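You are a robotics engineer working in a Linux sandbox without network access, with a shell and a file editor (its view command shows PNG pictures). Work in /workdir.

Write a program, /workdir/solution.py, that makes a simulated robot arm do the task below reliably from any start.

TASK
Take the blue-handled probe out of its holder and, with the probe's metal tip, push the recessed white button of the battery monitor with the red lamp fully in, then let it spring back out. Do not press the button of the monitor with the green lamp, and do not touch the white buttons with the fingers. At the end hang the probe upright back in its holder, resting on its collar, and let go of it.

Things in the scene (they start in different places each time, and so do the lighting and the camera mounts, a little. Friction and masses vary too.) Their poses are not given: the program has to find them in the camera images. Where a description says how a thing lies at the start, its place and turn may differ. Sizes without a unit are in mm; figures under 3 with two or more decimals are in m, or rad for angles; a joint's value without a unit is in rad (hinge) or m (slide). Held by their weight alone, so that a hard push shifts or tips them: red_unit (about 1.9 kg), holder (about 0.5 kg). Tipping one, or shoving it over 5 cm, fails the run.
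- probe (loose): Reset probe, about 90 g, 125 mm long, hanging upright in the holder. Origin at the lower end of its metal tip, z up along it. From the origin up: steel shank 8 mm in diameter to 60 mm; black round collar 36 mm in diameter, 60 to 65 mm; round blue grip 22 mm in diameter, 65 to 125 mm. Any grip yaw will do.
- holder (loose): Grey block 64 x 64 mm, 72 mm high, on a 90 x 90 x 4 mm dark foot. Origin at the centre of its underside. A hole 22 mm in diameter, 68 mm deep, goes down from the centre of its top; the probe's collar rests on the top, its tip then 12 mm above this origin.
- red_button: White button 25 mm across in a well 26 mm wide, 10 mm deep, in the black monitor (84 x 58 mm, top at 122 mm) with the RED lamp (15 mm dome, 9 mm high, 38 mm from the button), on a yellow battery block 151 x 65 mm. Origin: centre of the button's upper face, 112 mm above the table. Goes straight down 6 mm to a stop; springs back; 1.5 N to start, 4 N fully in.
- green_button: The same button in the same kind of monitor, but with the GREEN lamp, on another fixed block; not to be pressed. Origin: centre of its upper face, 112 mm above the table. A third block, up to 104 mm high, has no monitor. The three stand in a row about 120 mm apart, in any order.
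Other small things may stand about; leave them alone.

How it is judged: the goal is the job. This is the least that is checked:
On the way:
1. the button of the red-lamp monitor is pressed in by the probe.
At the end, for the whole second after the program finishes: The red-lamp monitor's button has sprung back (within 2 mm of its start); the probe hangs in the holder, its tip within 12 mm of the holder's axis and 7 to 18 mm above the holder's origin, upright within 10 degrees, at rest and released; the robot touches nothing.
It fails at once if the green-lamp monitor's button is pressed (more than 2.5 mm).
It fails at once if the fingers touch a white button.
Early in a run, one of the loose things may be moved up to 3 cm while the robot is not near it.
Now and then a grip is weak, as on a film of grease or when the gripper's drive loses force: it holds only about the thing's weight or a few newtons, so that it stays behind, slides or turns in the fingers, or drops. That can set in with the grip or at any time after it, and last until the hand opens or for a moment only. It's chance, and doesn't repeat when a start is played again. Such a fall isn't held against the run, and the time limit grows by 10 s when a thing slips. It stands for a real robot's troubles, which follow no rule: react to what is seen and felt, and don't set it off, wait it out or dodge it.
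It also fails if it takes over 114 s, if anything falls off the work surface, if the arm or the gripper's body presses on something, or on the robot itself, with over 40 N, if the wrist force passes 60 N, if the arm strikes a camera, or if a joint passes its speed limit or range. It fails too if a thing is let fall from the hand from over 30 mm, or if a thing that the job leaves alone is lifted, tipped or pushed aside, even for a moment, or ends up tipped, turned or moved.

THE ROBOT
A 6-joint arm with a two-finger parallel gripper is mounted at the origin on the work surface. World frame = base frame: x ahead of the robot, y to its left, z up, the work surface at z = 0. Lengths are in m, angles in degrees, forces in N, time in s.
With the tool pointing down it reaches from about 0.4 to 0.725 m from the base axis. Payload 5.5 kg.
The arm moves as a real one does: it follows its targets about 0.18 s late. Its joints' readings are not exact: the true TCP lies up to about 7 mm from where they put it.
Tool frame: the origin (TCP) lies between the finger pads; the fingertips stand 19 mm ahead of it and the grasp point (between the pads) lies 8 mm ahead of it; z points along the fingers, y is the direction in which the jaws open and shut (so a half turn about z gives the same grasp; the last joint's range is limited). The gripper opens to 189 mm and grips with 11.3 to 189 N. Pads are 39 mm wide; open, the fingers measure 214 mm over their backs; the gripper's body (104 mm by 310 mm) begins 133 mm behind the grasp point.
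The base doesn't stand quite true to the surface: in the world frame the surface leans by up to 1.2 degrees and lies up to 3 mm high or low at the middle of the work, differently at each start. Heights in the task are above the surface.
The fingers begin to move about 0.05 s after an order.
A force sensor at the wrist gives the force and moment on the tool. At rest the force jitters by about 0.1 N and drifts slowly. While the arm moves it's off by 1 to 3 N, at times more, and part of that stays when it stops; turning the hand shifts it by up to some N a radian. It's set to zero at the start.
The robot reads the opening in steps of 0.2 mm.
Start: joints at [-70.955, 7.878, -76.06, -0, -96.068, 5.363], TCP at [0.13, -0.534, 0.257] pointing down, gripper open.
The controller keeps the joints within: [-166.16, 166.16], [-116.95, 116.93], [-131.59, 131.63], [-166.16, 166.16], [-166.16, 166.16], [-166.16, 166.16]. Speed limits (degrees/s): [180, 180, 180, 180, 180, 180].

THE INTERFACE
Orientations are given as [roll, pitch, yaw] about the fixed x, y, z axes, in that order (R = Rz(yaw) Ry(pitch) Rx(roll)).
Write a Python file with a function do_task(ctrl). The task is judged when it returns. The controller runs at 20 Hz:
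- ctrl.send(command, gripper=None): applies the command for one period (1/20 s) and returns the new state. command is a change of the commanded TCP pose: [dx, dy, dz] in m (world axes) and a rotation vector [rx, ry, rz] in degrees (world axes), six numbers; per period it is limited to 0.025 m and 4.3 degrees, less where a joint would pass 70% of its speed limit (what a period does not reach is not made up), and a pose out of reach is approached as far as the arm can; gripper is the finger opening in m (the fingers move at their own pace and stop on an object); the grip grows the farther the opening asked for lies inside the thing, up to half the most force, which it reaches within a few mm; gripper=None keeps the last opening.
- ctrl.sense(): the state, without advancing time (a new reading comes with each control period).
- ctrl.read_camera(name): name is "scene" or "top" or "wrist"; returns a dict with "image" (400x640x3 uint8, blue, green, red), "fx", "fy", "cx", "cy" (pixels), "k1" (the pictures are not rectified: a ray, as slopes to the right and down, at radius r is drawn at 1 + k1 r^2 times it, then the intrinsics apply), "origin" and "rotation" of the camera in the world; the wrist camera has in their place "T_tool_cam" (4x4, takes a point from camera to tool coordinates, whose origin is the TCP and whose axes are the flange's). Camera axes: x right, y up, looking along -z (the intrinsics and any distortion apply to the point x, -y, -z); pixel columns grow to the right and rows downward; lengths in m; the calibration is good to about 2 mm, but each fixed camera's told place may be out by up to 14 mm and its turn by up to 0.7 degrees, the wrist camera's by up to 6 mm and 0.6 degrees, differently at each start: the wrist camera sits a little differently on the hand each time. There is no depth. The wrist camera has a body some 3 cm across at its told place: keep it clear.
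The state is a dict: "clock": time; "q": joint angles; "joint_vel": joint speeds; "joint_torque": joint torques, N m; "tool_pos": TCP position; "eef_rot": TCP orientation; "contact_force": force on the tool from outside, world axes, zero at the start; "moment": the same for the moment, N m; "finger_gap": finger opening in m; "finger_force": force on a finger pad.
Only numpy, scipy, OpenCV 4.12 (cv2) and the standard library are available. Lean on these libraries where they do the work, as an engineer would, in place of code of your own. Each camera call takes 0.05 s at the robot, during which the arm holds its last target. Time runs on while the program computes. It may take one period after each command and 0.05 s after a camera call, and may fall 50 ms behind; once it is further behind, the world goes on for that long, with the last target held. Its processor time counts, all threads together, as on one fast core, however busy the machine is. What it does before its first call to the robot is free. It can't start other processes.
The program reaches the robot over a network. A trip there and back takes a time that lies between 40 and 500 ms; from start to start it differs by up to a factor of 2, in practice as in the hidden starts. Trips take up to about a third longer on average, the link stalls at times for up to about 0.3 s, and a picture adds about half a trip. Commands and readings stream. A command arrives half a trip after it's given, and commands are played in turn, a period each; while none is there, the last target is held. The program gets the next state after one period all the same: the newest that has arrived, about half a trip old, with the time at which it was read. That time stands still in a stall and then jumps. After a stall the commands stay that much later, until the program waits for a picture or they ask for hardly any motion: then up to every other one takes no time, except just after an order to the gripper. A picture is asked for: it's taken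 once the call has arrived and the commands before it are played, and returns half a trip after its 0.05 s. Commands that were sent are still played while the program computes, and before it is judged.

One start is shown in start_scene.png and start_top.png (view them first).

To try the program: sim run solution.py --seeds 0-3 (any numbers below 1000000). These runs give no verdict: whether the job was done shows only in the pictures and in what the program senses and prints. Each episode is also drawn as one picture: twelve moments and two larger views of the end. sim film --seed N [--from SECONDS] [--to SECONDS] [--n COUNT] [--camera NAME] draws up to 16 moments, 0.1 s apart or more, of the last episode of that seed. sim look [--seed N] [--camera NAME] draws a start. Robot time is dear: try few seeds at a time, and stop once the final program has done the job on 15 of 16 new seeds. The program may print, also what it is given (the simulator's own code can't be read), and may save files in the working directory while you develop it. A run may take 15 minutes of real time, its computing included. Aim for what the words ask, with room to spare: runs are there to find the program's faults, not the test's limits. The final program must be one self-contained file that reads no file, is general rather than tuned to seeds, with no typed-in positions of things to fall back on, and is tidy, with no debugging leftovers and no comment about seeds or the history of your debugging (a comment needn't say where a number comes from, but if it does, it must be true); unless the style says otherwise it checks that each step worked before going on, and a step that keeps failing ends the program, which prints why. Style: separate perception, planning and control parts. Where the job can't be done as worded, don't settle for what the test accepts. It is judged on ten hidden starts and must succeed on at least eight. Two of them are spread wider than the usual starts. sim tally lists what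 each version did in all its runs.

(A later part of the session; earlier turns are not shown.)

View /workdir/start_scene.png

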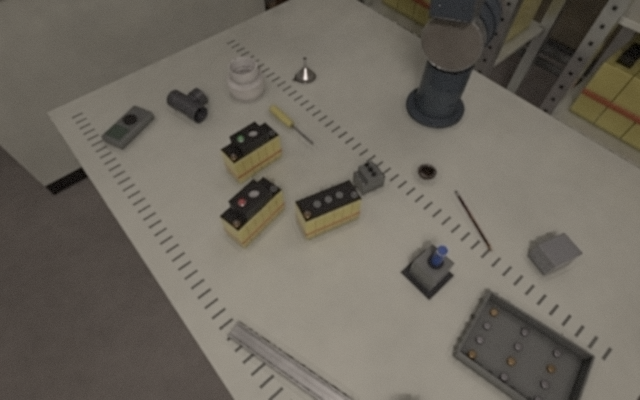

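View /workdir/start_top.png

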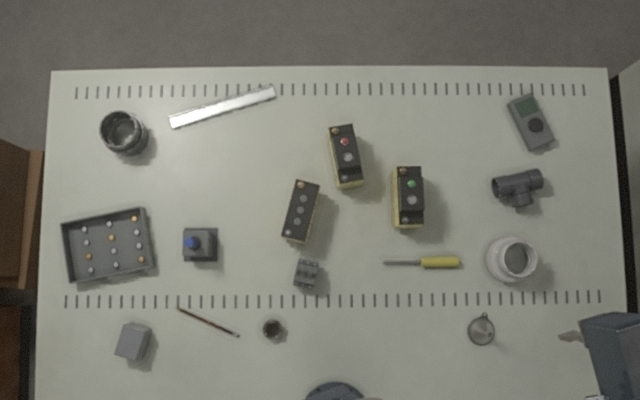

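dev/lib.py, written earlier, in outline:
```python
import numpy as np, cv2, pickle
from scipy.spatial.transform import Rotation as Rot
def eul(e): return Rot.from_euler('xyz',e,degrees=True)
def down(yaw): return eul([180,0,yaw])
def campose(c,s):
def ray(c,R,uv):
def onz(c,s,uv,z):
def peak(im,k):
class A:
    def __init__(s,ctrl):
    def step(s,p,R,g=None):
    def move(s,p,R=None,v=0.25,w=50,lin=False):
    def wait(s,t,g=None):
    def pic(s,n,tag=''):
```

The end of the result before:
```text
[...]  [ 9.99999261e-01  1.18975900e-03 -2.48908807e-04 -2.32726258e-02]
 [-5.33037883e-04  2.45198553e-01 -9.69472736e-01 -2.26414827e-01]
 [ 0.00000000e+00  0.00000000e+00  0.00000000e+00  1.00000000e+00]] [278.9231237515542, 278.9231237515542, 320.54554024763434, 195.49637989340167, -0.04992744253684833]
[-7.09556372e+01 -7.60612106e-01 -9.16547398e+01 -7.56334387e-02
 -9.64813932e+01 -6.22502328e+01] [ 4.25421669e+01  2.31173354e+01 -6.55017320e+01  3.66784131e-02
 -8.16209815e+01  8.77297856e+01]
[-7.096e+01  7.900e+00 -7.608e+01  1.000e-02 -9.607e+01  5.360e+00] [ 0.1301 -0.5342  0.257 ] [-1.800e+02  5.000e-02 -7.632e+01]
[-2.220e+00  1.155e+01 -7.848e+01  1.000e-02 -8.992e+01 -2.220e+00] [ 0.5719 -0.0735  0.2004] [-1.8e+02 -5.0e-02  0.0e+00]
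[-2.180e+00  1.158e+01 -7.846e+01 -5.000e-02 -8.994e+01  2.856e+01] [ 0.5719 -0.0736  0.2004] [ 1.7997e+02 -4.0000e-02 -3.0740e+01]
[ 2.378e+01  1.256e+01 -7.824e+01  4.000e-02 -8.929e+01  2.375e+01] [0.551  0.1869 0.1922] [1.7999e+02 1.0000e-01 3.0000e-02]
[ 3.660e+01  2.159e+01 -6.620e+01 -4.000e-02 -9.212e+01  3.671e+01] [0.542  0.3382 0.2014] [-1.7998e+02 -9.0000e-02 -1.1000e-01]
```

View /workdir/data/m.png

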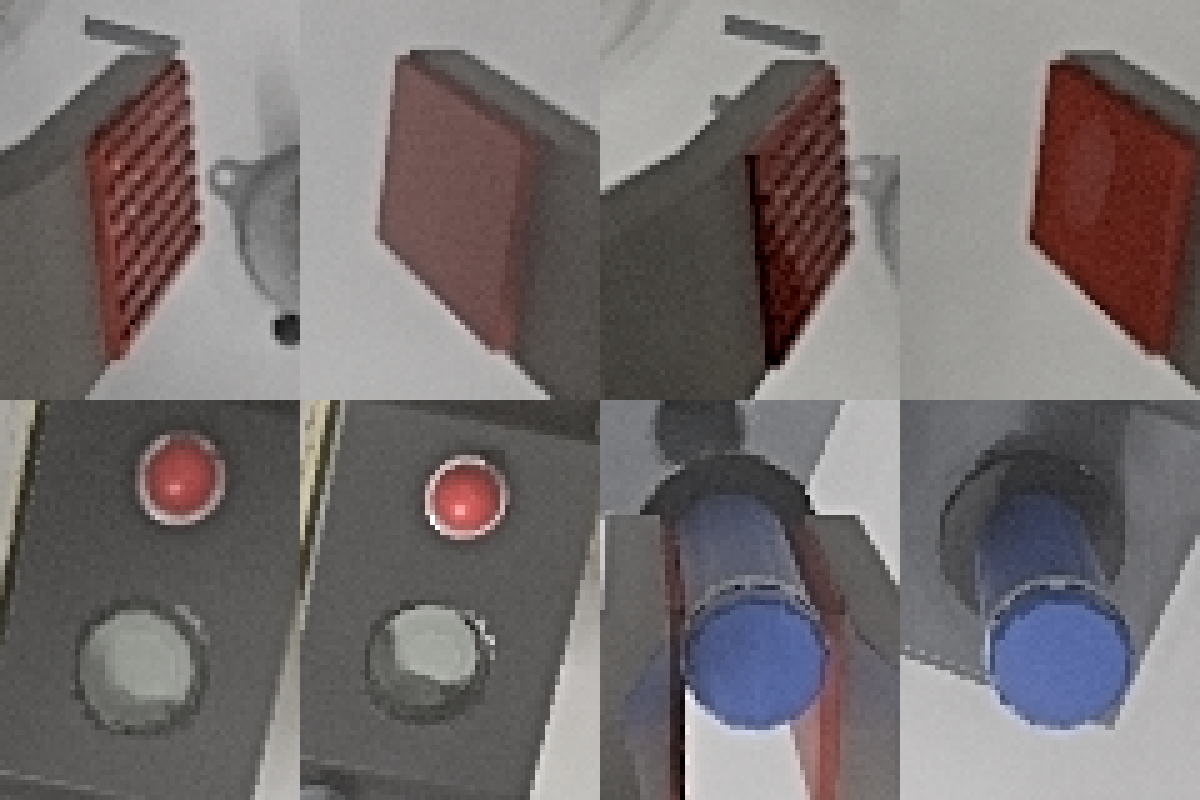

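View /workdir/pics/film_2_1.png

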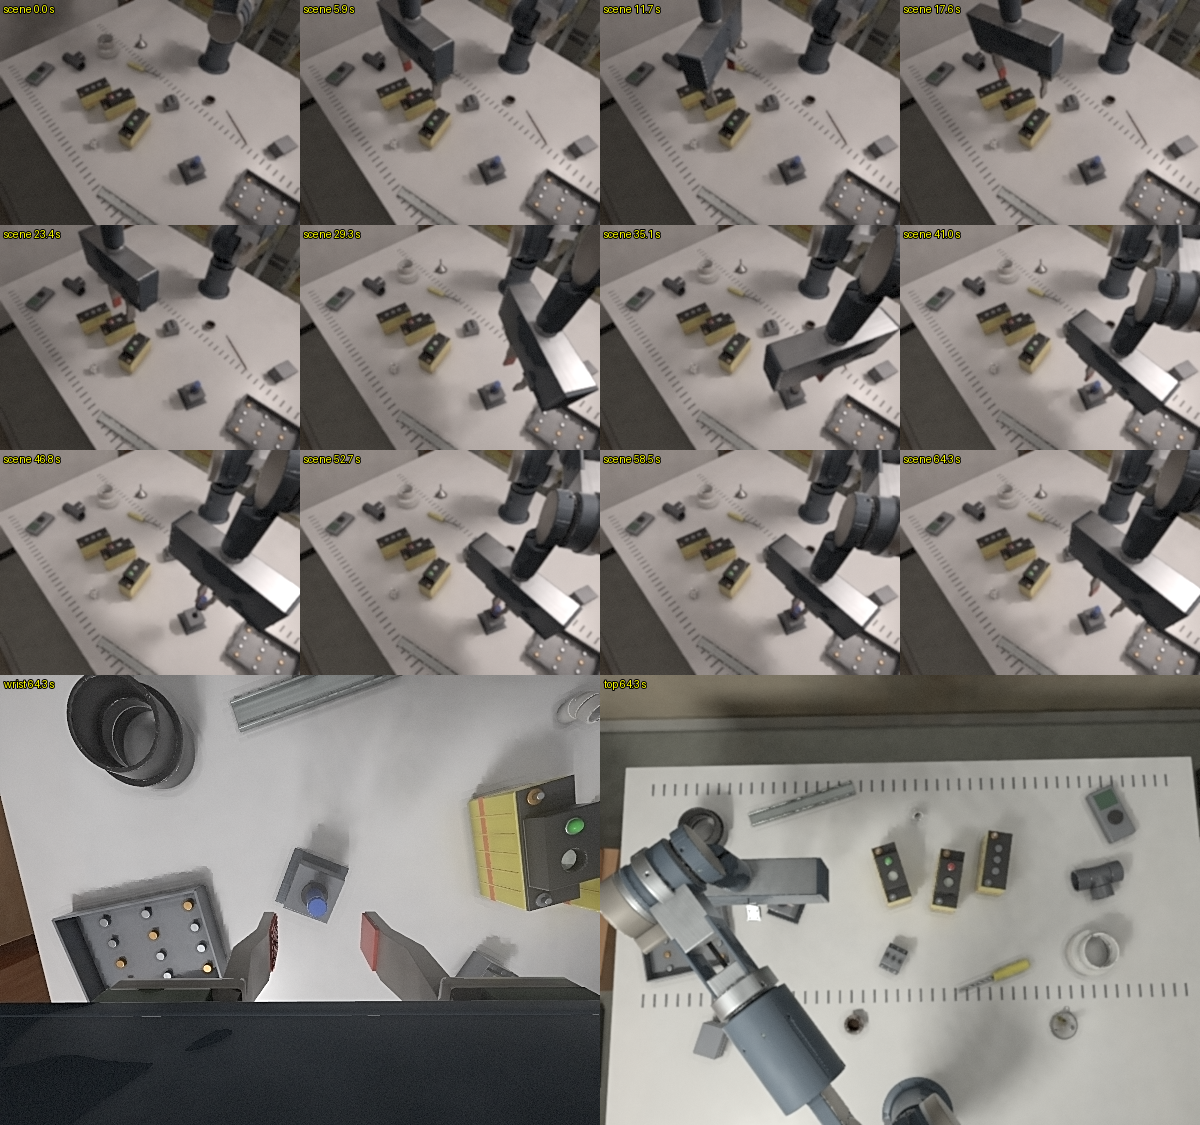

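```bash
cd /workdir; cat > dev/p1.py <<'E'
import pickle,cv2,numpy as np,sys
from scipy.optimize import least_squares
from scipy.ndimage import map_coordinates, gaussian_filter1d
from scipy.spatial.transform import Rotation as Rot
log,pics=pickle.load(open(sys.argv[1],'rb'))
c0=pics[2][2];K=np.array([[c0['fx'],0,c0['cx']],[0,c0['fy'],c0['cy']],[0,0,1]]);D=np.array([c0['k1'],0,0,0])
T0=c0['T_tool_cam']@np.diag([1,-1,-1,1])
def Tc(x):
    T=T0.copy();T[:3,:3]=Rot.from_rotvec(x[3:6]).as_matrix()@T0[:3,:3];T[:3,3]+=x[:3];return T
def Tt(s):
    T=np.eye(4);T[:3,:3]=Rot.from_euler('xyz',s['eef_rot'],degrees=True).as_matrix();T[:3,3]=s['tool_pos'];return T
def proj(T,P):
    p=(np.atleast_2d(P)-T[:3,3])@T[:3,:3];x=p[:,:2]/p[:,2:];x=x*(1+D[0]*(x**2).sum(1,keepdims=True));return x*K[0,0]+K[:2,2]
def chroma(im,k):
    b,g,r=cv2.split(cv2.GaussianBlur(im.astype(np.float32),(0,0),0.7))
    return {'blue':b-(r+g)/2,'red':r-np.maximum(g,b)-1.5*np.maximum(g-b,0),'green':g-np.maximum(r,b)}[k]
def outline(f,thr,near):
    m=(f>thr).astype(np.uint8);m=cv2.morphologyEx(m,cv2.MORPH_CLOSE,np.ones((3,3)))
    cs=[c for c in cv2.findContours(m,cv2.RETR_EXTERNAL,cv2.CHAIN_APPROX_NONE)[0] if cv2.contourArea(c)>40]
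    c=max(cs,key=lambda c:cv2.pointPolygonTest(c,tuple(map(float,near)),True))[:,0].astype(float)
    c=gaussian_filter1d(c,1.0,axis=0,mode='wrap');t=gaussian_filter1d(c,2,axis=0,order=1,mode='wrap');n=np.c_[-t[:,1],t[:,0]];n/=np.linalg.norm(n,axis=1,keepdims=True)+1e-9
    if ((c-c.mean(0))*n).sum()<0:n=-n
    o=np.arange(-3,3.01,.25);P=c[:,None]+n[:,None]*o[:,None]
    v=map_coordinates(f,[P[...,1],P[...,0]],order=1);w=np.clip(-np.gradient(v,axis=1),1e-6,None)**3
    return c+n*((w*o).sum(1)/w.sum(1))[:,None]
def hd(pts,model):
    h=model[cv2.convexHull(model.astype(np.float32),returnPoints=False)[:,0]]
    e=np.roll(h,-1,0)-h;n=np.c_[e[:,1],-e[:,0]]/np.linalg.norm(e,axis=1,keepdims=True)
    return (pts@n.T-(h*n).sum(1)).max(1)
if __name__=='__main__':
    L=np.array([[0.6099,-0.0734,0.125],[0.63,0.07,0.125]]);obs=[]
    for i in (3,4,5,6):
        for j,k in enumerate(('red','green')):
            u=proj(Tt(pics[i][3])@T0,L[j])[0]
            c=outline(chroma(pics[i][2]['image'],k),30,u);e=cv2.fitEllipse(c.astype(np.float32));print(i,k,u.round(1),np.round(e[0],2),np.round(e[1],1))
            if max(e[1])<22: obs.append((i,j,np.array(e[0])))
    def res(x): return np.concatenate([(proj(Tt(pics[i][3])@Tc(x),x[6+3*j:9+3*j])[0]-u)/.3 for i,j,u in obs]+[x[:3]/.004,x[3:6]/.007])
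    r=least_squares(res,np.r_[np.zeros(6),L.ravel()],x_scale=.001);print(r.x[:3]*1e3,np.degrees(r.x[3:6]),r.x[6:],r.fun.round(1));xm=r.x[:6]
    def pad(sg,gap,g): return np.array([[x*g[0],sg*(gap/2+y+g[4]),z] for x in(-1,1) for y in (0,g[1]) for z in (g[2],g[3])])
    g0=np.array([.0195,.003,.019,-.019,0]);O=[]
    for i in (2,3,4,6,9,10,11,12,13,14):
        for sg in(-1,1):
            gap=pics[i][3]['finger_gap'];O.append((sg,gap,outline(chroma(pics[i][2]['image'],'red'),14,proj(T0,pad(sg,gap,g0)).mean(0))))
    def res2(x): return np.concatenate([hd(c,proj(Tc(x),pad(sg,gap,x[6:]))) for sg,gap,c in O]+[x[:3]/.004,x[3:6]/.007,[(x[8]-.018)/.0003]])
    r=least_squares(res2,np.r_[np.zeros(6),g0],x_scale=.001,loss='soft_l1',f_scale=.5);print(r.x[:3]*1e3,np.degrees(r.x[3:6]),r.x[6:]*1e3,np.median(abs(r.fun)))
    for P in ([0,0,0],[0,0,.1]): print(proj(T0,P),proj(Tc(xm),P),proj(Tc(r.x),P))
    ims=[]
    for k in (0,1,2,3,10,11):
        i=(2,3,4,6,9,10)[k//2];sg,gap,c=O[k];x0,y0=(c.mean(0)-[25,40]).astype(int)
        im=cv2.resize(pics[i][2]['image'][y0:y0+80,x0:x0+50],None,fx=5,fy=5,interpolation=cv2.INTER_NEAREST)
        for p in c: cv2.circle(im,tuple(((p-[x0,y0]+.5)*5).astype(int)),1,(0,255,0))
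        for p in proj(Tc(r.x),pad(sg,gap,r.x[6:])): cv2.circle(im,tuple(((p-[x0,y0]+.5)*5).astype(int)),3,(255,255,0))
        ims.append(im)
    cv2.imwrite('data/m.png',np.hstack(ims))
E
python3 dev/p1.py data/e1.pkl
```

View /workdir/data/m.png

```text
3 red [341.5 173.3] [357.6  164.66] [12.  12.3]
3 green [209.7 155.4] [209.57 148.19] [11.6 13.1]
4 red [342.8  96.8] [360.7   85.27] [12.8 13.8]
4 green [203.   77.4] [203.35  67.94] [12.6 14.6]
5 red [311.7 190.4] [306.34 171.38] [12.  12.3]
5 green [239.7 281.6] [228.88 277.17] [10.4 11.5]
6 red [370.6 189.7] [386.83 203.97] [11.5 11.8]
6 green [321.9  59.7] [330.62  62.99] [12.9 14.2]
[ 2.17203453  2.96880904 -0.02677176] [-0.25485752  0.10845275 -0.31603895] [ 0.62329958 -0.09464105  0.13140512  0.640246    0.06268797  0.1301378 ] [ 0.7 -0.2  0.3  0.1 -0.5  0.3  0.2 -0.3 -0.6  0.   0.4  0.2 -0.3  0.3
 -0.  -0.4  0.5  0.7 -0.  -0.6  0.3 -0.8]
[2.78112029e-03 2.95712237e+00 1.85412148e+00] [-0.38194363  0.66457574 -0.09442635] [ 17.64177645   2.72143025  17.99234167 -26.68654186   0.18404273] 0.2459645501913883
[[347.37420506 231.28384126]] [[342.15221208 234.24061342]] [[342.25378695 235.35865337]]
[[339.66284696 200.84780891]] [[335.57694355 203.16505777]] [[335.40451337 204.49427534]]
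```

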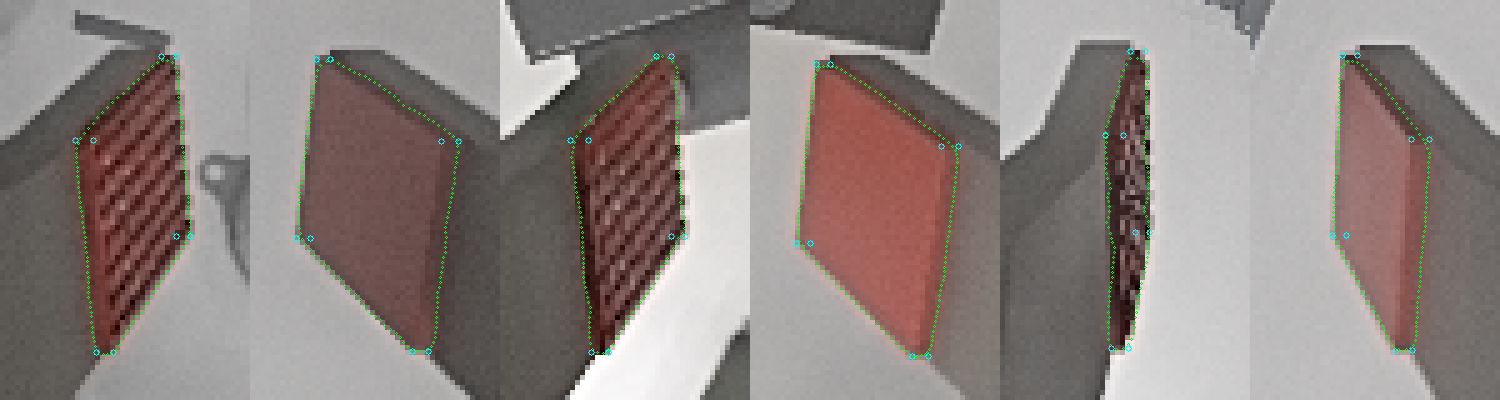

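```bash
cd /workdir; cat > dev/e2.py <<'E'
import sys; sys.path.insert(0,'/workdir/dev')
from lib import *
def do_task(ctrl):
    a=A(ctrl)
    a.pic('top'); a.pic('scene'); a.pic('wrist')
    a.move([0.45,-0.3,0.3],down(-30))
    a.move([0.7,-0.1,0.3],Rot.from_rotvec([0,-40,0],degrees=True)*down(0))
    a.move([0.5,0.1,0.25],Rot.from_rotvec([45,0,0],degrees=True)*down(40))
    a.wait(0.6);a.pic('wrist');a.pic('scene');a.pic('top')
    a.move([0.42,0.1,0.22],Rot.from_rotvec([0,20,0],degrees=True)*down(0));a.wait(1)
    a.save('/workdir/data/e2.pkl')
E
sim run dev/e2.py --seeds 2; cat > dev/kin.py <<'E'
import pickle,numpy as np
from scipy.optimize import least_squares
from scipy.spatial.transform import Rotation as R
S=[l[2] for f in ('e1','e2') for l in pickle.load(open(f'data/{f}.pkl','rb'))[0][::4]]
q=np.radians([s['q'] for s in S]);P=np.array([s['tool_pos'] for s in S]);E=R.from_euler('xyz',[s['eef_rot'] for s in S],degrees=True)
print(np.degrees(q).min(0),np.degrees(q).max(0))
def chain(sg):
    ax=np.array([[0,0,1],[0,1,0],[0,-1,0],[0,0,sg],[0,-1,0],[0,0,1.]]);r=R.identity();out=[]
    for i in range(6): r=r*R.from_rotvec(q[:,i:i+1]*ax[i]);out.append(r)
    return out
for sg in (1,-1):
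    c=chain(sg);d=(c[-1].inv()*E);print(sg,d.mean().as_euler('xyz',degrees=True),np.degrees((d*d.mean().inv()).magnitude()).max())
c=chain(1)
cols=[(0,0),(0,1),(0,2),(1,0),(1,2),(2,0),(2,2),(3,0),(3,1),(4,0),(4,2),(5,0),(5,1)]
for cols in (cols,):
    M=np.stack([c[i].as_matrix()[:,:,k].ravel() for i,k in cols],1);x=np.linalg.lstsq(M,P.ravel())[0];print(dict(zip(cols,x.round(4))),abs(M@x-P.ravel()).max())
E
python3 dev/kin.py
```

```text
seed 2: ran (15.42 s)
  peaks (forces smoothed over 0.04 s; joint_speed as a share of its limit): {'wrist_N': 2.31, 'joint_speed': 0.32}
  printed:
    0  0.425 [-0.01 -0.01 -0.01] 0.188635 0.0 [-0.07 -0.04  0.1 ]
    1  1.0583 [-0.01  0.   -0.  ] 0.188635 0.0 [-0.09 -0.06  0.02]
    2  1.675 [-0.01 -0.    0.  ] 0.188635 0.0 [ 0.02 -0.06  0.19]
    3  9.3 [ 0.   -0.16  0.42] 0.18848 0.0 [-0.6   0.56  0.4 ]
    4  9.9333 [-0.01 -0.16  0.42] 0.18848 0.0 [-0.62  0.5   0.57]
    5  10.6167 [-0.01 -0.16  0.42] 0.18848 0.0 [-0.71  0.49  0.66]
seed 2 drawn, picture: /workdir/pics/film_3_2.png
1 run
[-7.09558892e+01 -1.31744018e+01 -1.02864963e+02 -7.59146962e-02
 -1.09241005e+02 -6.22499880e+01] [ 42.54186557  23.11722668 -65.50148822  42.3868445  -50.83260274
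  87.72976606]
1 [2.54444375e-14 0.00000000e+00 1.80000000e+02] 7.140112878154675e-14
-1 [  2.40955747   2.05901606 179.95554856] 81.79862827699756
{(0, 0): np.float64(-0.0), (0, 1): np.float64(0.0124), (0, 2): np.float64(0.2933), (1, 0): np.float64(0.0), (1, 2): np.float64(0.3725), (2, 0): np.float64(-0.0), (2, 2): np.float64(0.4994), (3, 0): np.float64(0.0), (3, 1): np.float64(-0.0638), (4, 0): np.float64(-0.0), (4, 2): np.float64(0.4575), (5, 0): np.float64(0.0), (5, 1): np.float64(0.0)} 2.220446049250313e-15
```

```bash
cd /workdir; sed -i 's/x.round(4)/x.round(6)/' dev/kin.py; python3 dev/kin.py | tail -1; cat > dev/p2.py <<'E'
from p1 import *
X=np.r_[0,2.957e-3,1.854e-3,np.radians([-0.382,0.6646,-0.094])];M=Tc(X)
a=np.linspace(0,2*np.pi,32,endpoint=False)
cyl=np.array([[.011*np.cos(t),.011*np.sin(t),z] for z in(-.03,.03) for t in a])
def world(x): return cyl@Rot.from_rotvec([x[3],x[4],0]).as_matrix().T+x[:3]
P=np.array([.543,.339,.107]);O={};ims=[]
for i in (10,11,12,13,14,15,16,17,20,21):
    T=Tt(pics[i][3])@M;f=chroma(pics[i][2]['image'],'blue')
    c=P if i<16 else pics[i][3]['tool_pos']
    O[i]=(T,outline(f,.3*f.max(),proj(T,c)[0]))
def fit(ii,x0,pr=None):
    r=least_squares(lambda x:np.concatenate([hd(O[i][1],proj(O[i][0],world(x)))/.5 for i in ii]+([] if pr is None else [(x-x0)/pr])),x0,x_scale=[.001]*3+[.02]*2,loss='cauchy');return r
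def show(i,x):
    T,c=O[i];x0,y0=(c.mean(0)-[28,35]).astype(int)
    im=cv2.resize(pics[i][2]['image'][y0:y0+70,x0:x0+56],None,fx=5,fy=5,interpolation=cv2.INTER_NEAREST)
    for p in c: cv2.circle(im,tuple(((p-[x0,y0]+.5)*5).astype(int)),1,(0,255,0))
    for p in proj(T,world(x)): cv2.circle(im,tuple(((p-[x0,y0]+.5)*5).astype(int)),1,(0,0,255))
    ims.append(im)
def tip(x): return x[:3]+Rot.from_rotvec([x[3],x[4],0]).apply([0,0,-.095])
for ii in ([10,11,12,13,14,15],[10,11],[12,13],[11,15],[10,15],[15],[14]):
    r=fit(ii,np.r_[P,0,0]);print(ii,(r.x[:3]*1e3).round(1),np.degrees(r.x[3:]).round(1),(tip(r.x)*1e3).round(1),np.median(abs(r.fun))*.5)
    if len(ii)==6:
        for i in (10,11,12,13,14,15): show(i,r.x)
for i in (16,17,20,21):
    tp=pics[i][3]['tool_pos']
    r=fit([i],np.r_[tp,0,0],np.array([.02,.0005,.02,.01,.5]));print(i,((r.x[:3]-tp)*1e3).round(1),np.degrees(r.x[3:]).round(1),((tip(r.x)-tp)*1e3).round(1),np.median(abs(r.fun))*.5,tp);show(i,r.x)
cv2.imwrite('data/m.png',np.vstack([np.hstack(ims[:5]),np.hstack(ims[5:])]))
E
cd dev; ln -sfn ../data data; python3 p2.py data/e1.pkl
```

View /workdir/data/m.png

```text
{(0, 0): np.float64(-0.0), (0, 1): np.float64(0.01242), (0, 2): np.float64(0.29329), (1, 0): np.float64(0.0), (1, 2): np.float64(0.37249), (2, 0): np.float64(-0.0), (2, 2): np.float64(0.49935), (3, 0): np.float64(0.0), (3, 1): np.float64(-0.0638), (4, 0): np.float64(-0.0), (4, 2): np.float64(0.45754), (5, 0): np.float64(0.0), (5, 1): np.float64(0.0)} 2.220446049250313e-15
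[10, 11, 12, 13, 14, 15] [552.4 336.7 107.4] [-1.8  2.9] [547.5 333.7  12.6] 0.6411367308784435
[10, 11] [553.5 334.3 106.2] [-5.6  0.8] [552.1 325.   11.7] 0.3908856096971931
[12, 13] [553.9 336.8 106.7] [-1.5 -0.2] [554.2 334.4  11.7] 0.29873143936066526
[11, 15] [552.  337.4 108.5] [-1.2  3.7] [546.  335.4  13.7] 0.7365033819363731
[10, 15] [552.4 337.  108.7] [-2.  3.] [547.4 333.7  13.9] 0.6184618217469051
[15] [546.9 336.4  94.3] [0. 0.] [546.9 336.5  -0.7] 0.35617378693538626
[14] [547.6 334.1  88.4] [-0.7  0.7] [546.5 333.   -6.5] 0.12133750287614475
16 [  0.8  -3.  -22.1] [-0.9 -0.6] [   1.9   -4.5 -117.1] 0.35056828563281783 [0.54280232 0.33859576 0.10849225]
17 [ -9.7  -3.8 -17.9] [-3.  23.7] [ -47.9   -8.5 -104.8] 0.14125952192236468 [0.54283231 0.33862286 0.2009938 ]
20 [ -9.8  -4.4 -16.8] [-4.6 24.4] [ -49.   -11.8 -103. ] 0.22697725419925519 [0.49277537 0.33857887 0.2004101 ]
21 [  1.1  -3.  -22.8] [-0.7 -2.2] [   4.7   -4.1 -117.7] 0.3257007838537618 [0.54277112 0.3385926  0.11543864]
```

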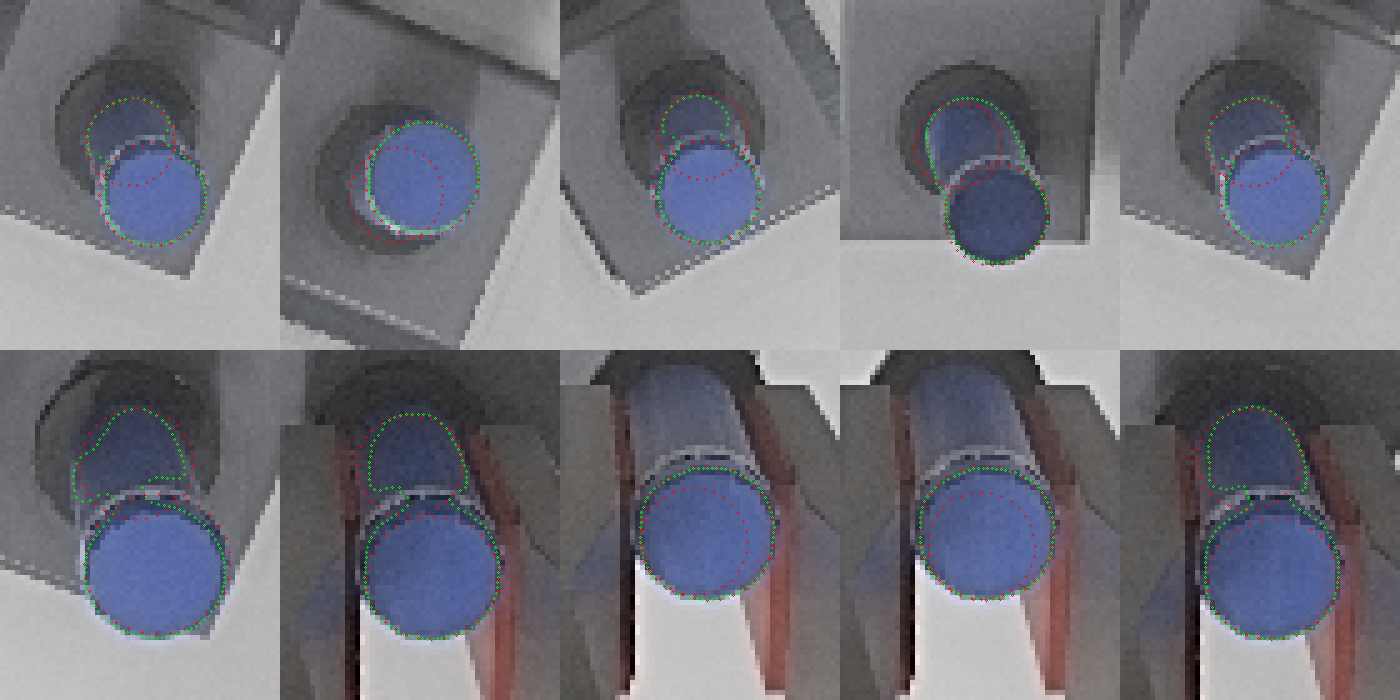

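```bash
cd /workdir/dev; cat > p3.py <<'E'
from p1 import *
rows=[[],[],[]]
for i,(x,y) in ((10,(348,195)),(11,(355,105)),(13,(350,208)),(15,(344,225)),(17,(344,225))):
    im=pics[i][2]['image'][y-35:y+35,x-28:x+28];f=chroma(pics[i][2]['image'],'blue')[y-35:y+35,x-28:x+28]
    up=lambda a:cv2.resize(a,None,fx=5,fy=5,interpolation=cv2.INTER_NEAREST)
    rows[0].append(up(im));rows[1].append(up(cv2.applyColorMap(np.clip(f*3+20,0,255).astype(np.uint8),cv2.COLORMAP_TURBO)))
    g=f/(cv2.GaussianBlur(im[...,0].astype(np.float32),(0,0),.7)+10)
    rows[2].append(up(cv2.applyColorMap(np.clip(g*450+20,0,255).astype(np.uint8),cv2.COLORMAP_TURBO)))
    if i==17: print(f[:,26].round(0), im[:,26,1])
cv2.imwrite('data/m.png',np.vstack([np.hstack(r) for r in rows]))
E
python3 p3.py data/e1.pkl
```

View /workdir/data/m.png

```text
[ 1.  2.  2.  2.  1.  1.  1.  1.  1.  1.  2.  3.  5.  8. 12. 15. 18. 20.
 21. 21. 21. 20. 20. 19. 19. 18. 18. 17. 15. 13. 12. 11. 14. 18. 25. 33.
 41. 47. 50. 53. 54. 54. 54. 55. 55. 56. 56. 57. 58. 58. 59. 59. 60. 61.
 61. 62. 61. 58. 52. 42. 30. 18.  9.  3.  1. -0. -1. -1. -1. -1.] [ 67  62  56  69  61  88  50  66  57  61  63  54  53  58  71  69  78  76
  77  81  80  86  88  90  94  92  93  94  91  89 115 129  25  97  96  72
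  84  94  91  93  92  84  89  88  92  89  92  97  95  99 100 100 100 101
 101 103 107 106  98 102 147 207 197 193 195 193 192 194 193 194]
```

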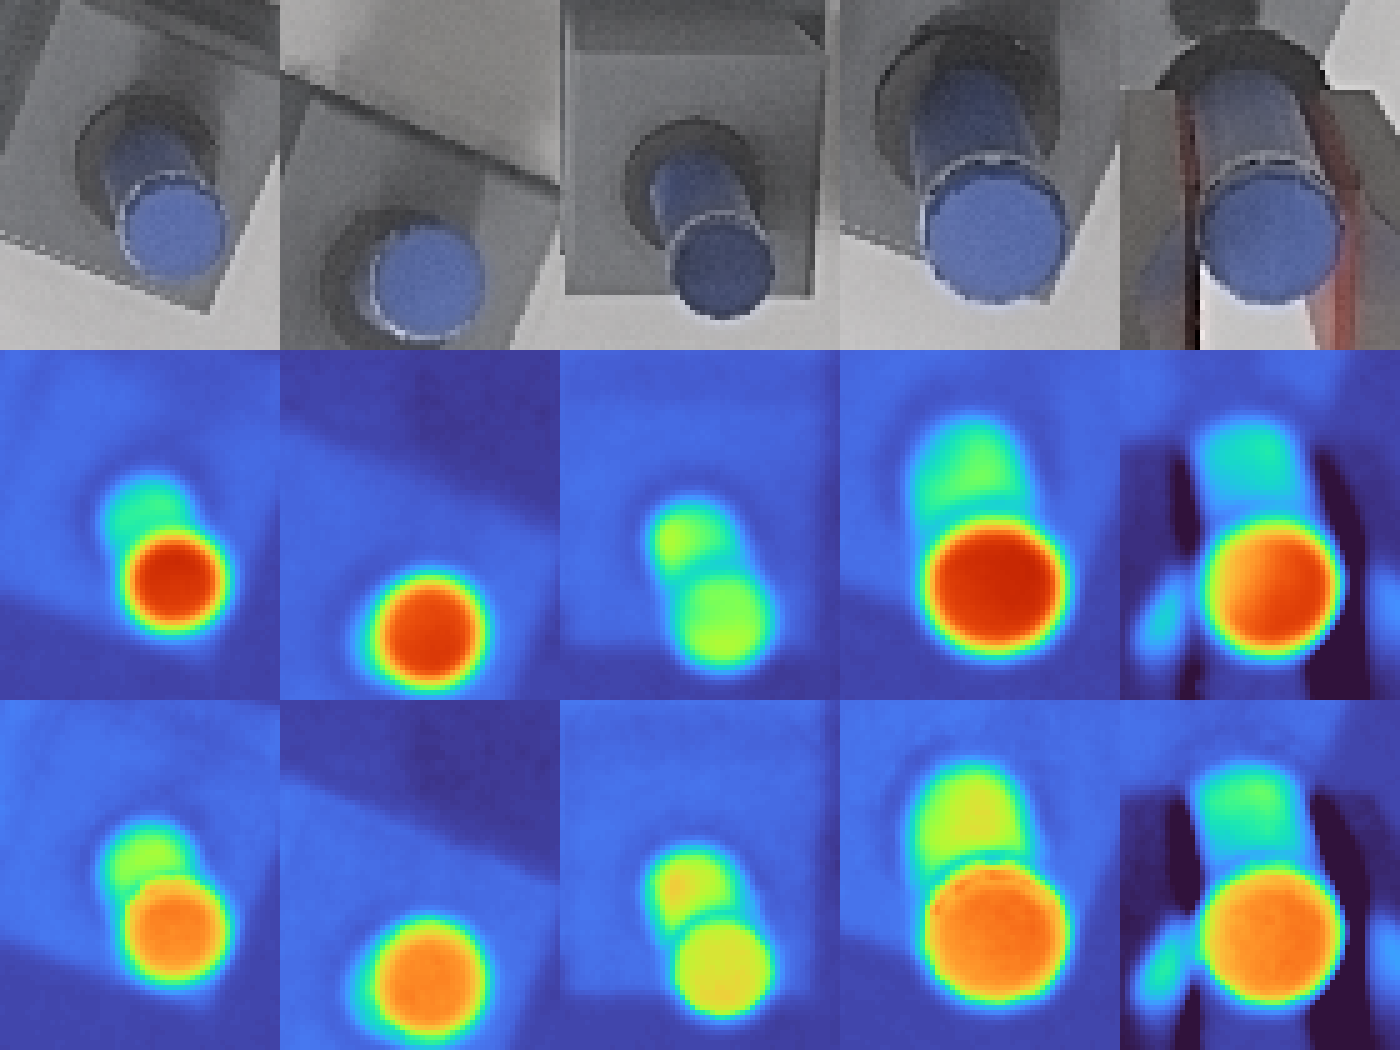

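```bash
cd /workdir/dev; cat > p2.py <<'E'
from p1 import *
X=np.r_[0,2.957e-3,1.854e-3,np.radians([-0.382,0.6646,-0.094])];M=Tc(X)
a=np.linspace(0,2*np.pi,32,endpoint=False)
RR=[.011,.011]
def world(x,rr=None):
    rr=RR if rr is None else rr
    cyl=np.array([[r*np.cos(t),r*np.sin(t),z] for z,r in zip((-.03,.03),rr) for t in a])
    return cyl@Rot.from_rotvec([x[3],x[4],0]).as_matrix().T+x[:3]
def outline2(f,thr,near):
    m=(f>thr).astype(np.uint8)
    n,l,st,ce=cv2.connectedComponentsWithStats(m)
    k=max(range(1,n),key=lambda k:f[l==k].max()-.2*np.linalg.norm(ce[k]-near))
    h=cv2.convexHull(cv2.findNonZero((l==k).astype(np.uint8)));m[:]=0;cv2.fillConvexPoly(m,h,1)
    c=cv2.findContours(m,cv2.RETR_EXTERNAL,cv2.CHAIN_APPROX_NONE)[0][0][:,0].astype(float)
    c=gaussian_filter1d(c,1.0,axis=0,mode='wrap');t=gaussian_filter1d(c,2,axis=0,order=1,mode='wrap');n=np.c_[-t[:,1],t[:,0]];n/=np.linalg.norm(n,axis=1,keepdims=True)+1e-9
    if ((c-c.mean(0))*n).sum()<0:n=-n
    o=np.arange(-4,4.01,.25);P=c[:,None]+n[:,None]*o[:,None]
    v=map_coordinates(f,[P[...,1],P[...,0]],order=1);w=np.clip(-np.gradient(v,axis=1),1e-6,None)**4
    return c+n*((w*o).sum(1)/w.sum(1))[:,None]
P=np.array([.543,.339,.107]);O={};ims=[]
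for i in (10,11,12,13,14,15,16,17,20,21):
    T=Tt(pics[i][3])@M;f=chroma(pics[i][2]['image'],'blue')
    c=P if i<16 else pics[i][3]['tool_pos']
    O[i]=(T,outline2(f,13,proj(T,c)[0]))
def fit(ii,x0,pr=None):
    r=least_squares(lambda x:np.concatenate([hd(O[i][1],proj(O[i][0],world(x)))/.5 for i in ii]+([] if pr is None else [(x-x0)/pr])),x0,x_scale=[.001]*3+[.02]*2,loss='soft_l1');return r
r=least_squares(lambda x:np.concatenate([hd(O[i][1],proj(O[i][0],world(x,x[5:])))/.5 for i in (10,12,13,14,15)]),np.r_[P,0,0,RR],x_scale=.001,loss='soft_l1');print(r.x);RR=r.x[5:]
def show(i,x):
    T,c=O[i];x0,y0=(c.mean(0)-[28,35]).astype(int)
    im=cv2.resize(pics[i][2]['image'][y0:y0+70,x0:x0+56],None,fx=5,fy=5,interpolation=cv2.INTER_NEAREST)
    for p in c: cv2.circle(im,tuple(((p-[x0,y0]+.5)*5).astype(int)),1,(0,255,0))
    for p in proj(T,world(x)): cv2.circle(im,tuple(((p-[x0,y0]+.5)*5).astype(int)),1,(0,0,255))
    ims.append(im)
def tip(x): return x[:3]+Rot.from_rotvec([x[3],x[4],0]).apply([0,0,-.095])
for ii in ([10,11,12,13,14,15],[10,11],[12,13],[11,15],[10,15],[15],[14]):
    r=fit(ii,np.r_[P,0,0]);print(ii,(r.x[:3]*1e3).round(1),np.degrees(r.x[3:]).round(1),(tip(r.x)*1e3).round(1),np.median(abs(r.fun))*.5)
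    if len(ii)==6:
        for i in (10,11,12,13,14,15): show(i,r.x)
for i in (16,17,20,21):
    tp=pics[i][3]['tool_pos']
    r=fit([i],np.r_[tp,0,0],np.array([.02,.00005,.02,.001,.5]));print(i,((r.x[:3]-tp)*1e3).round(1),np.degrees(r.x[3:]).round(1),((tip(r.x)-tp)*1e3).round(1),np.median(abs(r.fun))*.5,tp);show(i,r.x)
cv2.imwrite('data/m.png',np.vstack([np.hstack(ims[:5]),np.hstack(ims[5:])]))
E
python3 p2.py data/e1.pkl
```

View /workdir/data/m.png

```text
[ 0.55364316  0.33765744  0.11072537 -0.0037612   0.00773302  0.01016921
  0.01000646]
[10, 11, 12, 13, 14, 15] [553.8 337.6 111.2] [-0.3  0.6] [552.8 337.   16.2] 0.4134833434846783
[10, 11] [554.2 336.4 111.9] [-2.1  0.3] [553.7 333.   16.9] 0.27591667528884045
[12, 13] [553.7 337.5 109.5] [-0.2  0.3] [553.2 337.1  14.5] 0.33129478293415104
[11, 15] [554.  338.  112.7] [-0.5  0.7] [552.9 337.1  17.7] 0.36306761606599025
[10, 15] [555.2 338.4 116. ] [-0.6  1.4] [552.9 337.5  21.1] 0.2677907745895709
[15] [554.9 338.5 115. ] [-0.5  1.3] [552.8 337.8  20.1] 0.20041366453880016
[14] [554.5 337.4 113.4] [-0.7  0.8] [553.2 336.3  18.4] 0.16302736088059078
16 [ 9.5 -0.8 -0.6] [-0.7 -0.1] [  9.6  -2.  -95.6] 0.24420613476706876 [0.54280232 0.33859576 0.10849225]
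17 [ 9.4 -0.7 -1.2] [-0.5 -0.6] [ 10.3  -1.6 -96.2] 0.23615596975042763 [0.54283231 0.33862286 0.2009938 ]
20 [ 9.2 -0.8 -1.8] [-0.6 -0.6] [ 10.1  -1.7 -96.8] 0.2427822179762984 [0.49277537 0.33857887 0.2004101 ]
21 [ 9.5 -0.8 -0.8] [-0.7 -0.4] [ 10.2  -1.9 -95.7] 0.23856168604044115 [0.54277112 0.3385926  0.11543864]
```

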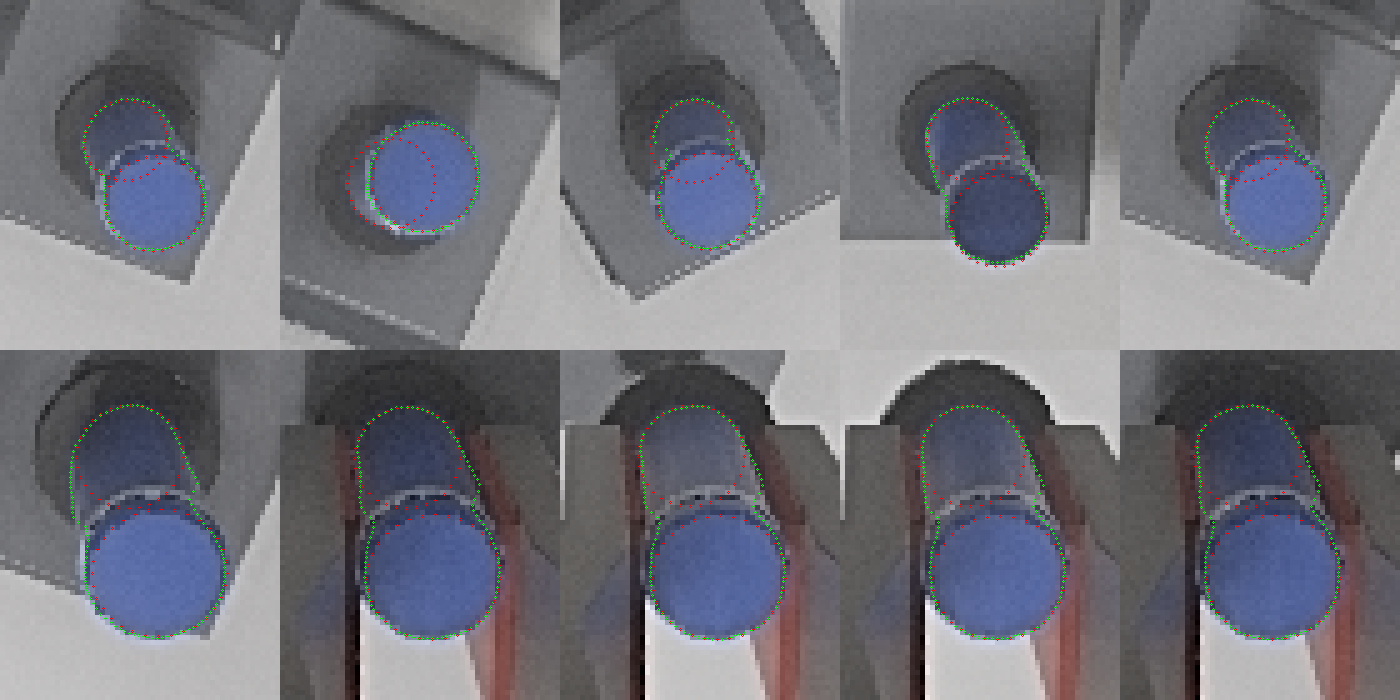

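```bash
cd /workdir/dev; python3 - <<'E'
import pickle,numpy as np
log,pics=pickle.load(open('data/e1.pkl','rb'))
for p,q,s in log:
    t=s['clock']
    if 59<t<61.2 or 41.1<t<42.5 or 43.1<t<45.3: print(round(t,2),round(p[2]*1e3,2),round(s['tool_pos'][2]*1e3,2),s['contact_force'].round(1),s['finger_gap'],round(s['finger_force'],1))
E
```

```text
41.15 108.0 109.33 [1.  3.5 0.3] 0.07998 0.0
41.19 108.0 109.33 [1.2 3.6 0.1] 0.07998 0.0
41.24 108.0 109.33 [1.  3.4 0. ] 0.07998 0.0
41.29 108.0 109.33 [1.2 3.6 0.2] 0.07998 0.0
41.34 108.0 109.32 [1.2 3.5 0.4] 0.07998 0.0
41.4 108.0 109.12 [1.  3.6 0.5] 0.07998 0.0
41.45 108.0 108.92 [0.8 3.3 0.7] 0.07998 0.0
41.46 108.0 108.9 [0.9 3.5 0.8] 0.07967 0.0
41.56 108.0 108.66 [1.  3.7 0.4] 0.05921 0.0
41.61 108.0 108.59 [0.9 3.7 0.3] 0.045105 0.0
41.66 108.0 108.54 [ 0.8  3.8 -0.1] 0.03038 0.0
41.71 108.0 108.51 [2.  3.  0.5] 0.02077 94.5
41.75 108.0 108.51 [1.1 3.3 1.2] 0.02077 94.5
41.8 108.0 108.51 [1.  3.5 1.5] 0.02077 94.5
41.86 108.0 108.5 [0.9 3.4 1.6] 0.02077 94.5
41.91 108.0 108.49 [0.9 3.3 2. ] 0.02077 94.5
41.96 108.0 108.5 [1.  3.4 2.2] 0.02077 94.5
42.0 108.0 108.49 [1.  3.4 2.5] 0.02077 94.5
42.05 108.0 108.5 [1.  3.5 2.5] 0.02077 94.5
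42.11 108.0 108.5 [0.9 3.5 2.9] 0.02077 94.5
42.16 108.0 108.5 [0.9 3.4 2.9] 0.02077 94.5
42.19 108.0 108.49 [0.9 3.3 3.1] 0.02077 94.5
42.23 108.0 108.49 [0.8 3.4 3.3] 0.02077 94.5
42.27 108.0 108.49 [0.9 3.5 3.7] 0.02077 94.5
42.36 108.0 108.49 [0.9 3.5 3.8] 0.02077 94.5
42.41 108.0 108.49 [0.8 3.5 4.1] 0.02077 94.5
42.48 108.0 108.48 [1.  3.5 4.3] 0.02077 94.5
43.15 108.29 108.49 [0.7 3.5 4.6] 0.02077 94.5
43.2 109.15 108.48 [0.9 3.5 4.5] 0.02077 94.5
43.24 110.58 108.49 [0.8 3.4 4.6] 0.02077 94.5
43.29 112.56 108.5 [0.7 3.6 4.5] 0.02077 94.5
43.34 115.05 108.49 [0.7 3.6 4.6] 0.02077 94.5
43.4 118.04 108.5 [0.6 3.5 4.6] 0.02077 94.5
43.45 121.47 108.49 [0.7 3.5 4.3] 0.02077 94.5
43.5 125.32 108.48 [0.8 3.4 4.6] 0.02077 94.5
43.55 129.53 108.48 [0.7 3.6 4.4] 0.02077 94.5
43.58 134.04 108.49 [0.7 3.4 4.5] 0.02077 94.5
43.62 138.81 108.49 [0.7 3.6 4.6] 0.02077 94.5
43.67 143.76 108.48 [2.  4.5 4.1] 0.02077 94.5
43.76 148.85 108.6 [ 1.7  4.2 -0.1] 0.02077 94.5
43.81 154.0 109.59 [ 0.8  2.2 -2.6] 0.02077 94.5
43.86 159.15 111.83 [ 0.5  2.9 -2.5] 0.02077 94.5
43.91 164.24 114.89 [ 0.7  2.6 -2.3] 0.02077 94.5
43.92 169.19 116.16 [ 0.3  2.9 -2. ] 0.02077 94.5
43.98 173.96 120.53 [ 1.3  3.6 -1.8] 0.02077 94.5
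44.02 178.47 125.43 [ 1.5  3.9 -1. ] 0.02077 94.5
44.11 182.68 134.15 [ 0.7  3.3 -0.9] 0.02077 94.5
44.16 186.53 139.49 [ 1.4  3.  -1.2] 0.02077 94.5
44.18 189.96 142.17 [ 1.2  3.1 -1. ] 0.02077 94.5
44.23 192.95 147.54 [ 0.1  3.3 -1.3] 0.02077 94.5
44.31 195.44 155.53 [ 0.6  4.1 -1.6] 0.02077 94.5
44.36 197.42 160.74 [ 1.1  3.3 -0.8] 0.02077 94.5
44.4 198.85 165.0 [ 0.5  4.  -1. ] 0.02077 94.5
44.45 199.71 169.93 [ 1.3  3.  -0.7] 0.02077 94.5
44.5 200.0 174.63 [ 1.2  4.3 -1. ] 0.02077 94.5
44.55 200.0 178.99 [1.3 3.4 0.4] 0.02077 94.5
44.6 200.0 182.67 [ 1.   3.7 -0.5] 0.02077 94.5
44.64 200.0 185.44 [ 1.2  3.8 -1.1] 0.02077 94.5
44.69 200.0 188.62 [ 0.1  3.3 -2. ] 0.02077 94.5
44.73 200.0 191.13 [ 1.   3.5 -0.9] 0.02077 94.5
44.78 200.0 193.83 [ 1.5  3.2 -1. ] 0.02077 94.5
44.83 200.0 196.13 [ 1.4  2.9 -1. ] 0.02077 94.5
44.9 200.0 198.41 [ 1.1  3.2 -0.5] 0.02077 94.5
44.95 200.0 199.51 [ 1.1  3.1 -0.9] 0.02077 94.5
44.99 200.0 200.08 [ 0.7  2.9 -1. ] 0.02077 94.5
45.04 200.0 200.48 [ 1.1  3.4 -1.1] 0.02077 94.5
45.08 200.0 200.67 [ 0.6  3.6 -1.1] 0.02077 94.5
59.05 108.0 109.33 [ 0.8  3.5 -0.4] 0.02077 94.5
59.07 108.0 109.19 [ 0.6  3.2 -0.9] 0.02077 94.5
59.12 108.0 108.74 [ 0.8  3.1 -1.3] 0.02077 94.5
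59.15 108.0 108.53 [ 1.   3.6 -1.3] 0.02077 94.5
59.15 108.0 108.53 [ 1.   3.6 -1.3] 0.02077 94.5
59.27 108.0 108.5 [0.2 3.3 2.2] 0.02077 94.5
59.35 108.0 108.5 [0.3 3.3 2.1] 0.02077 94.5
59.4 108.0 108.5 [0.4 3.5 2.2] 0.02077 94.5
59.44 108.0 108.5 [0.3 3.2 2.2] 0.02077 94.5
59.49 107.0 108.51 [0.3 3.2 2.3] 0.02077 94.5
59.55 107.0 108.5 [0.3 3.2 2.3] 0.02077 94.5
59.6 107.0 108.49 [0.4 3.4 2.2] 0.02077 94.5
59.66 107.0 108.49 [0.3 3.3 2.1] 0.02077 94.5
59.71 107.0 108.49 [0.6 3.3 2.3] 0.02077 94.5
59.76 107.0 108.49 [0.5 3.1 1.3] 0.02077 94.5
59.8 107.0 108.5 [0.3 3.  1.5] 0.02077 94.5
59.85 107.0 108.5 [0.3 3.1 1.5] 0.02077 94.5
59.89 107.0 108.44 [-1.4  2.9 14.8] 0.02077 94.5
59.94 107.0 108.43 [-2.1  2.3 18.1] 0.02077 94.5
59.99 107.0 108.44 [-2.9  2.  20.6] 0.02077 94.5
60.05 107.0 108.42 [-3.5  1.7 21.8] 0.02077 94.5
60.1 107.0 108.42 [-3.5  1.6 22.4] 0.02077 94.5
60.16 107.0 108.41 [-3.6  1.6 22.7] 0.02077 94.5
60.21 107.0 108.42 [-3.7  1.6 22.9] 0.02077 94.5
60.24 107.0 108.42 [-3.9  1.7 23.1] 0.02077 94.5
60.29 107.0 108.41 [-3.7  1.7 23.1] 0.02077 94.5
60.35 107.0 108.41 [-3.7  1.6 23.1] 0.02077 94.5
60.4 107.0 108.42 [-3.8  1.6 23.2] 0.02077 94.5
60.45 107.0 108.42 [-4.   1.3 23.3] 0.02077 94.5
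60.5 107.0 108.42 [-3.8  1.5 23.2] 0.02077 94.5
60.55 107.0 108.41 [-4.   1.6 23.2] 0.02077 94.5
60.58 107.0 108.42 [-3.8  1.5 23.1] 0.02077 94.5
60.62 107.0 108.41 [-3.7  4.5 19.3] 0.021235 13.7
60.67 107.0 107.76 [ 0.4  4.2 -0.5] 0.02914 0.0
60.74 107.0 107.31 [0.7 3.1 0.3] 0.04619 0.0
60.79 107.0 107.22 [0.7 3.  0.1] 0.060605 0.0
60.83 107.0 107.2 [ 0.6  3.4 -0. ] 0.06975 0.0
60.88 107.0 107.19 [0.8 3.4 0.1] 0.076415 0.0
60.95 107.0 107.2 [0.8 3.3 0.1] 0.079205 0.0
61.0 107.0 107.19 [0.8 3.3 0.2] 0.07967 0.0
61.03 107.0 107.19 [0.8 3.4 0. ] 0.079825 0.0
61.05 107.0 107.19 [0.7 3.3 0. ] 0.07998 0.0
61.1 107.0 107.18 [ 0.6  3.4 -0.1] 0.07998 0.0
61.18 107.0 107.19 [0.8 3.3 0.1] 0.07998 0.0
```

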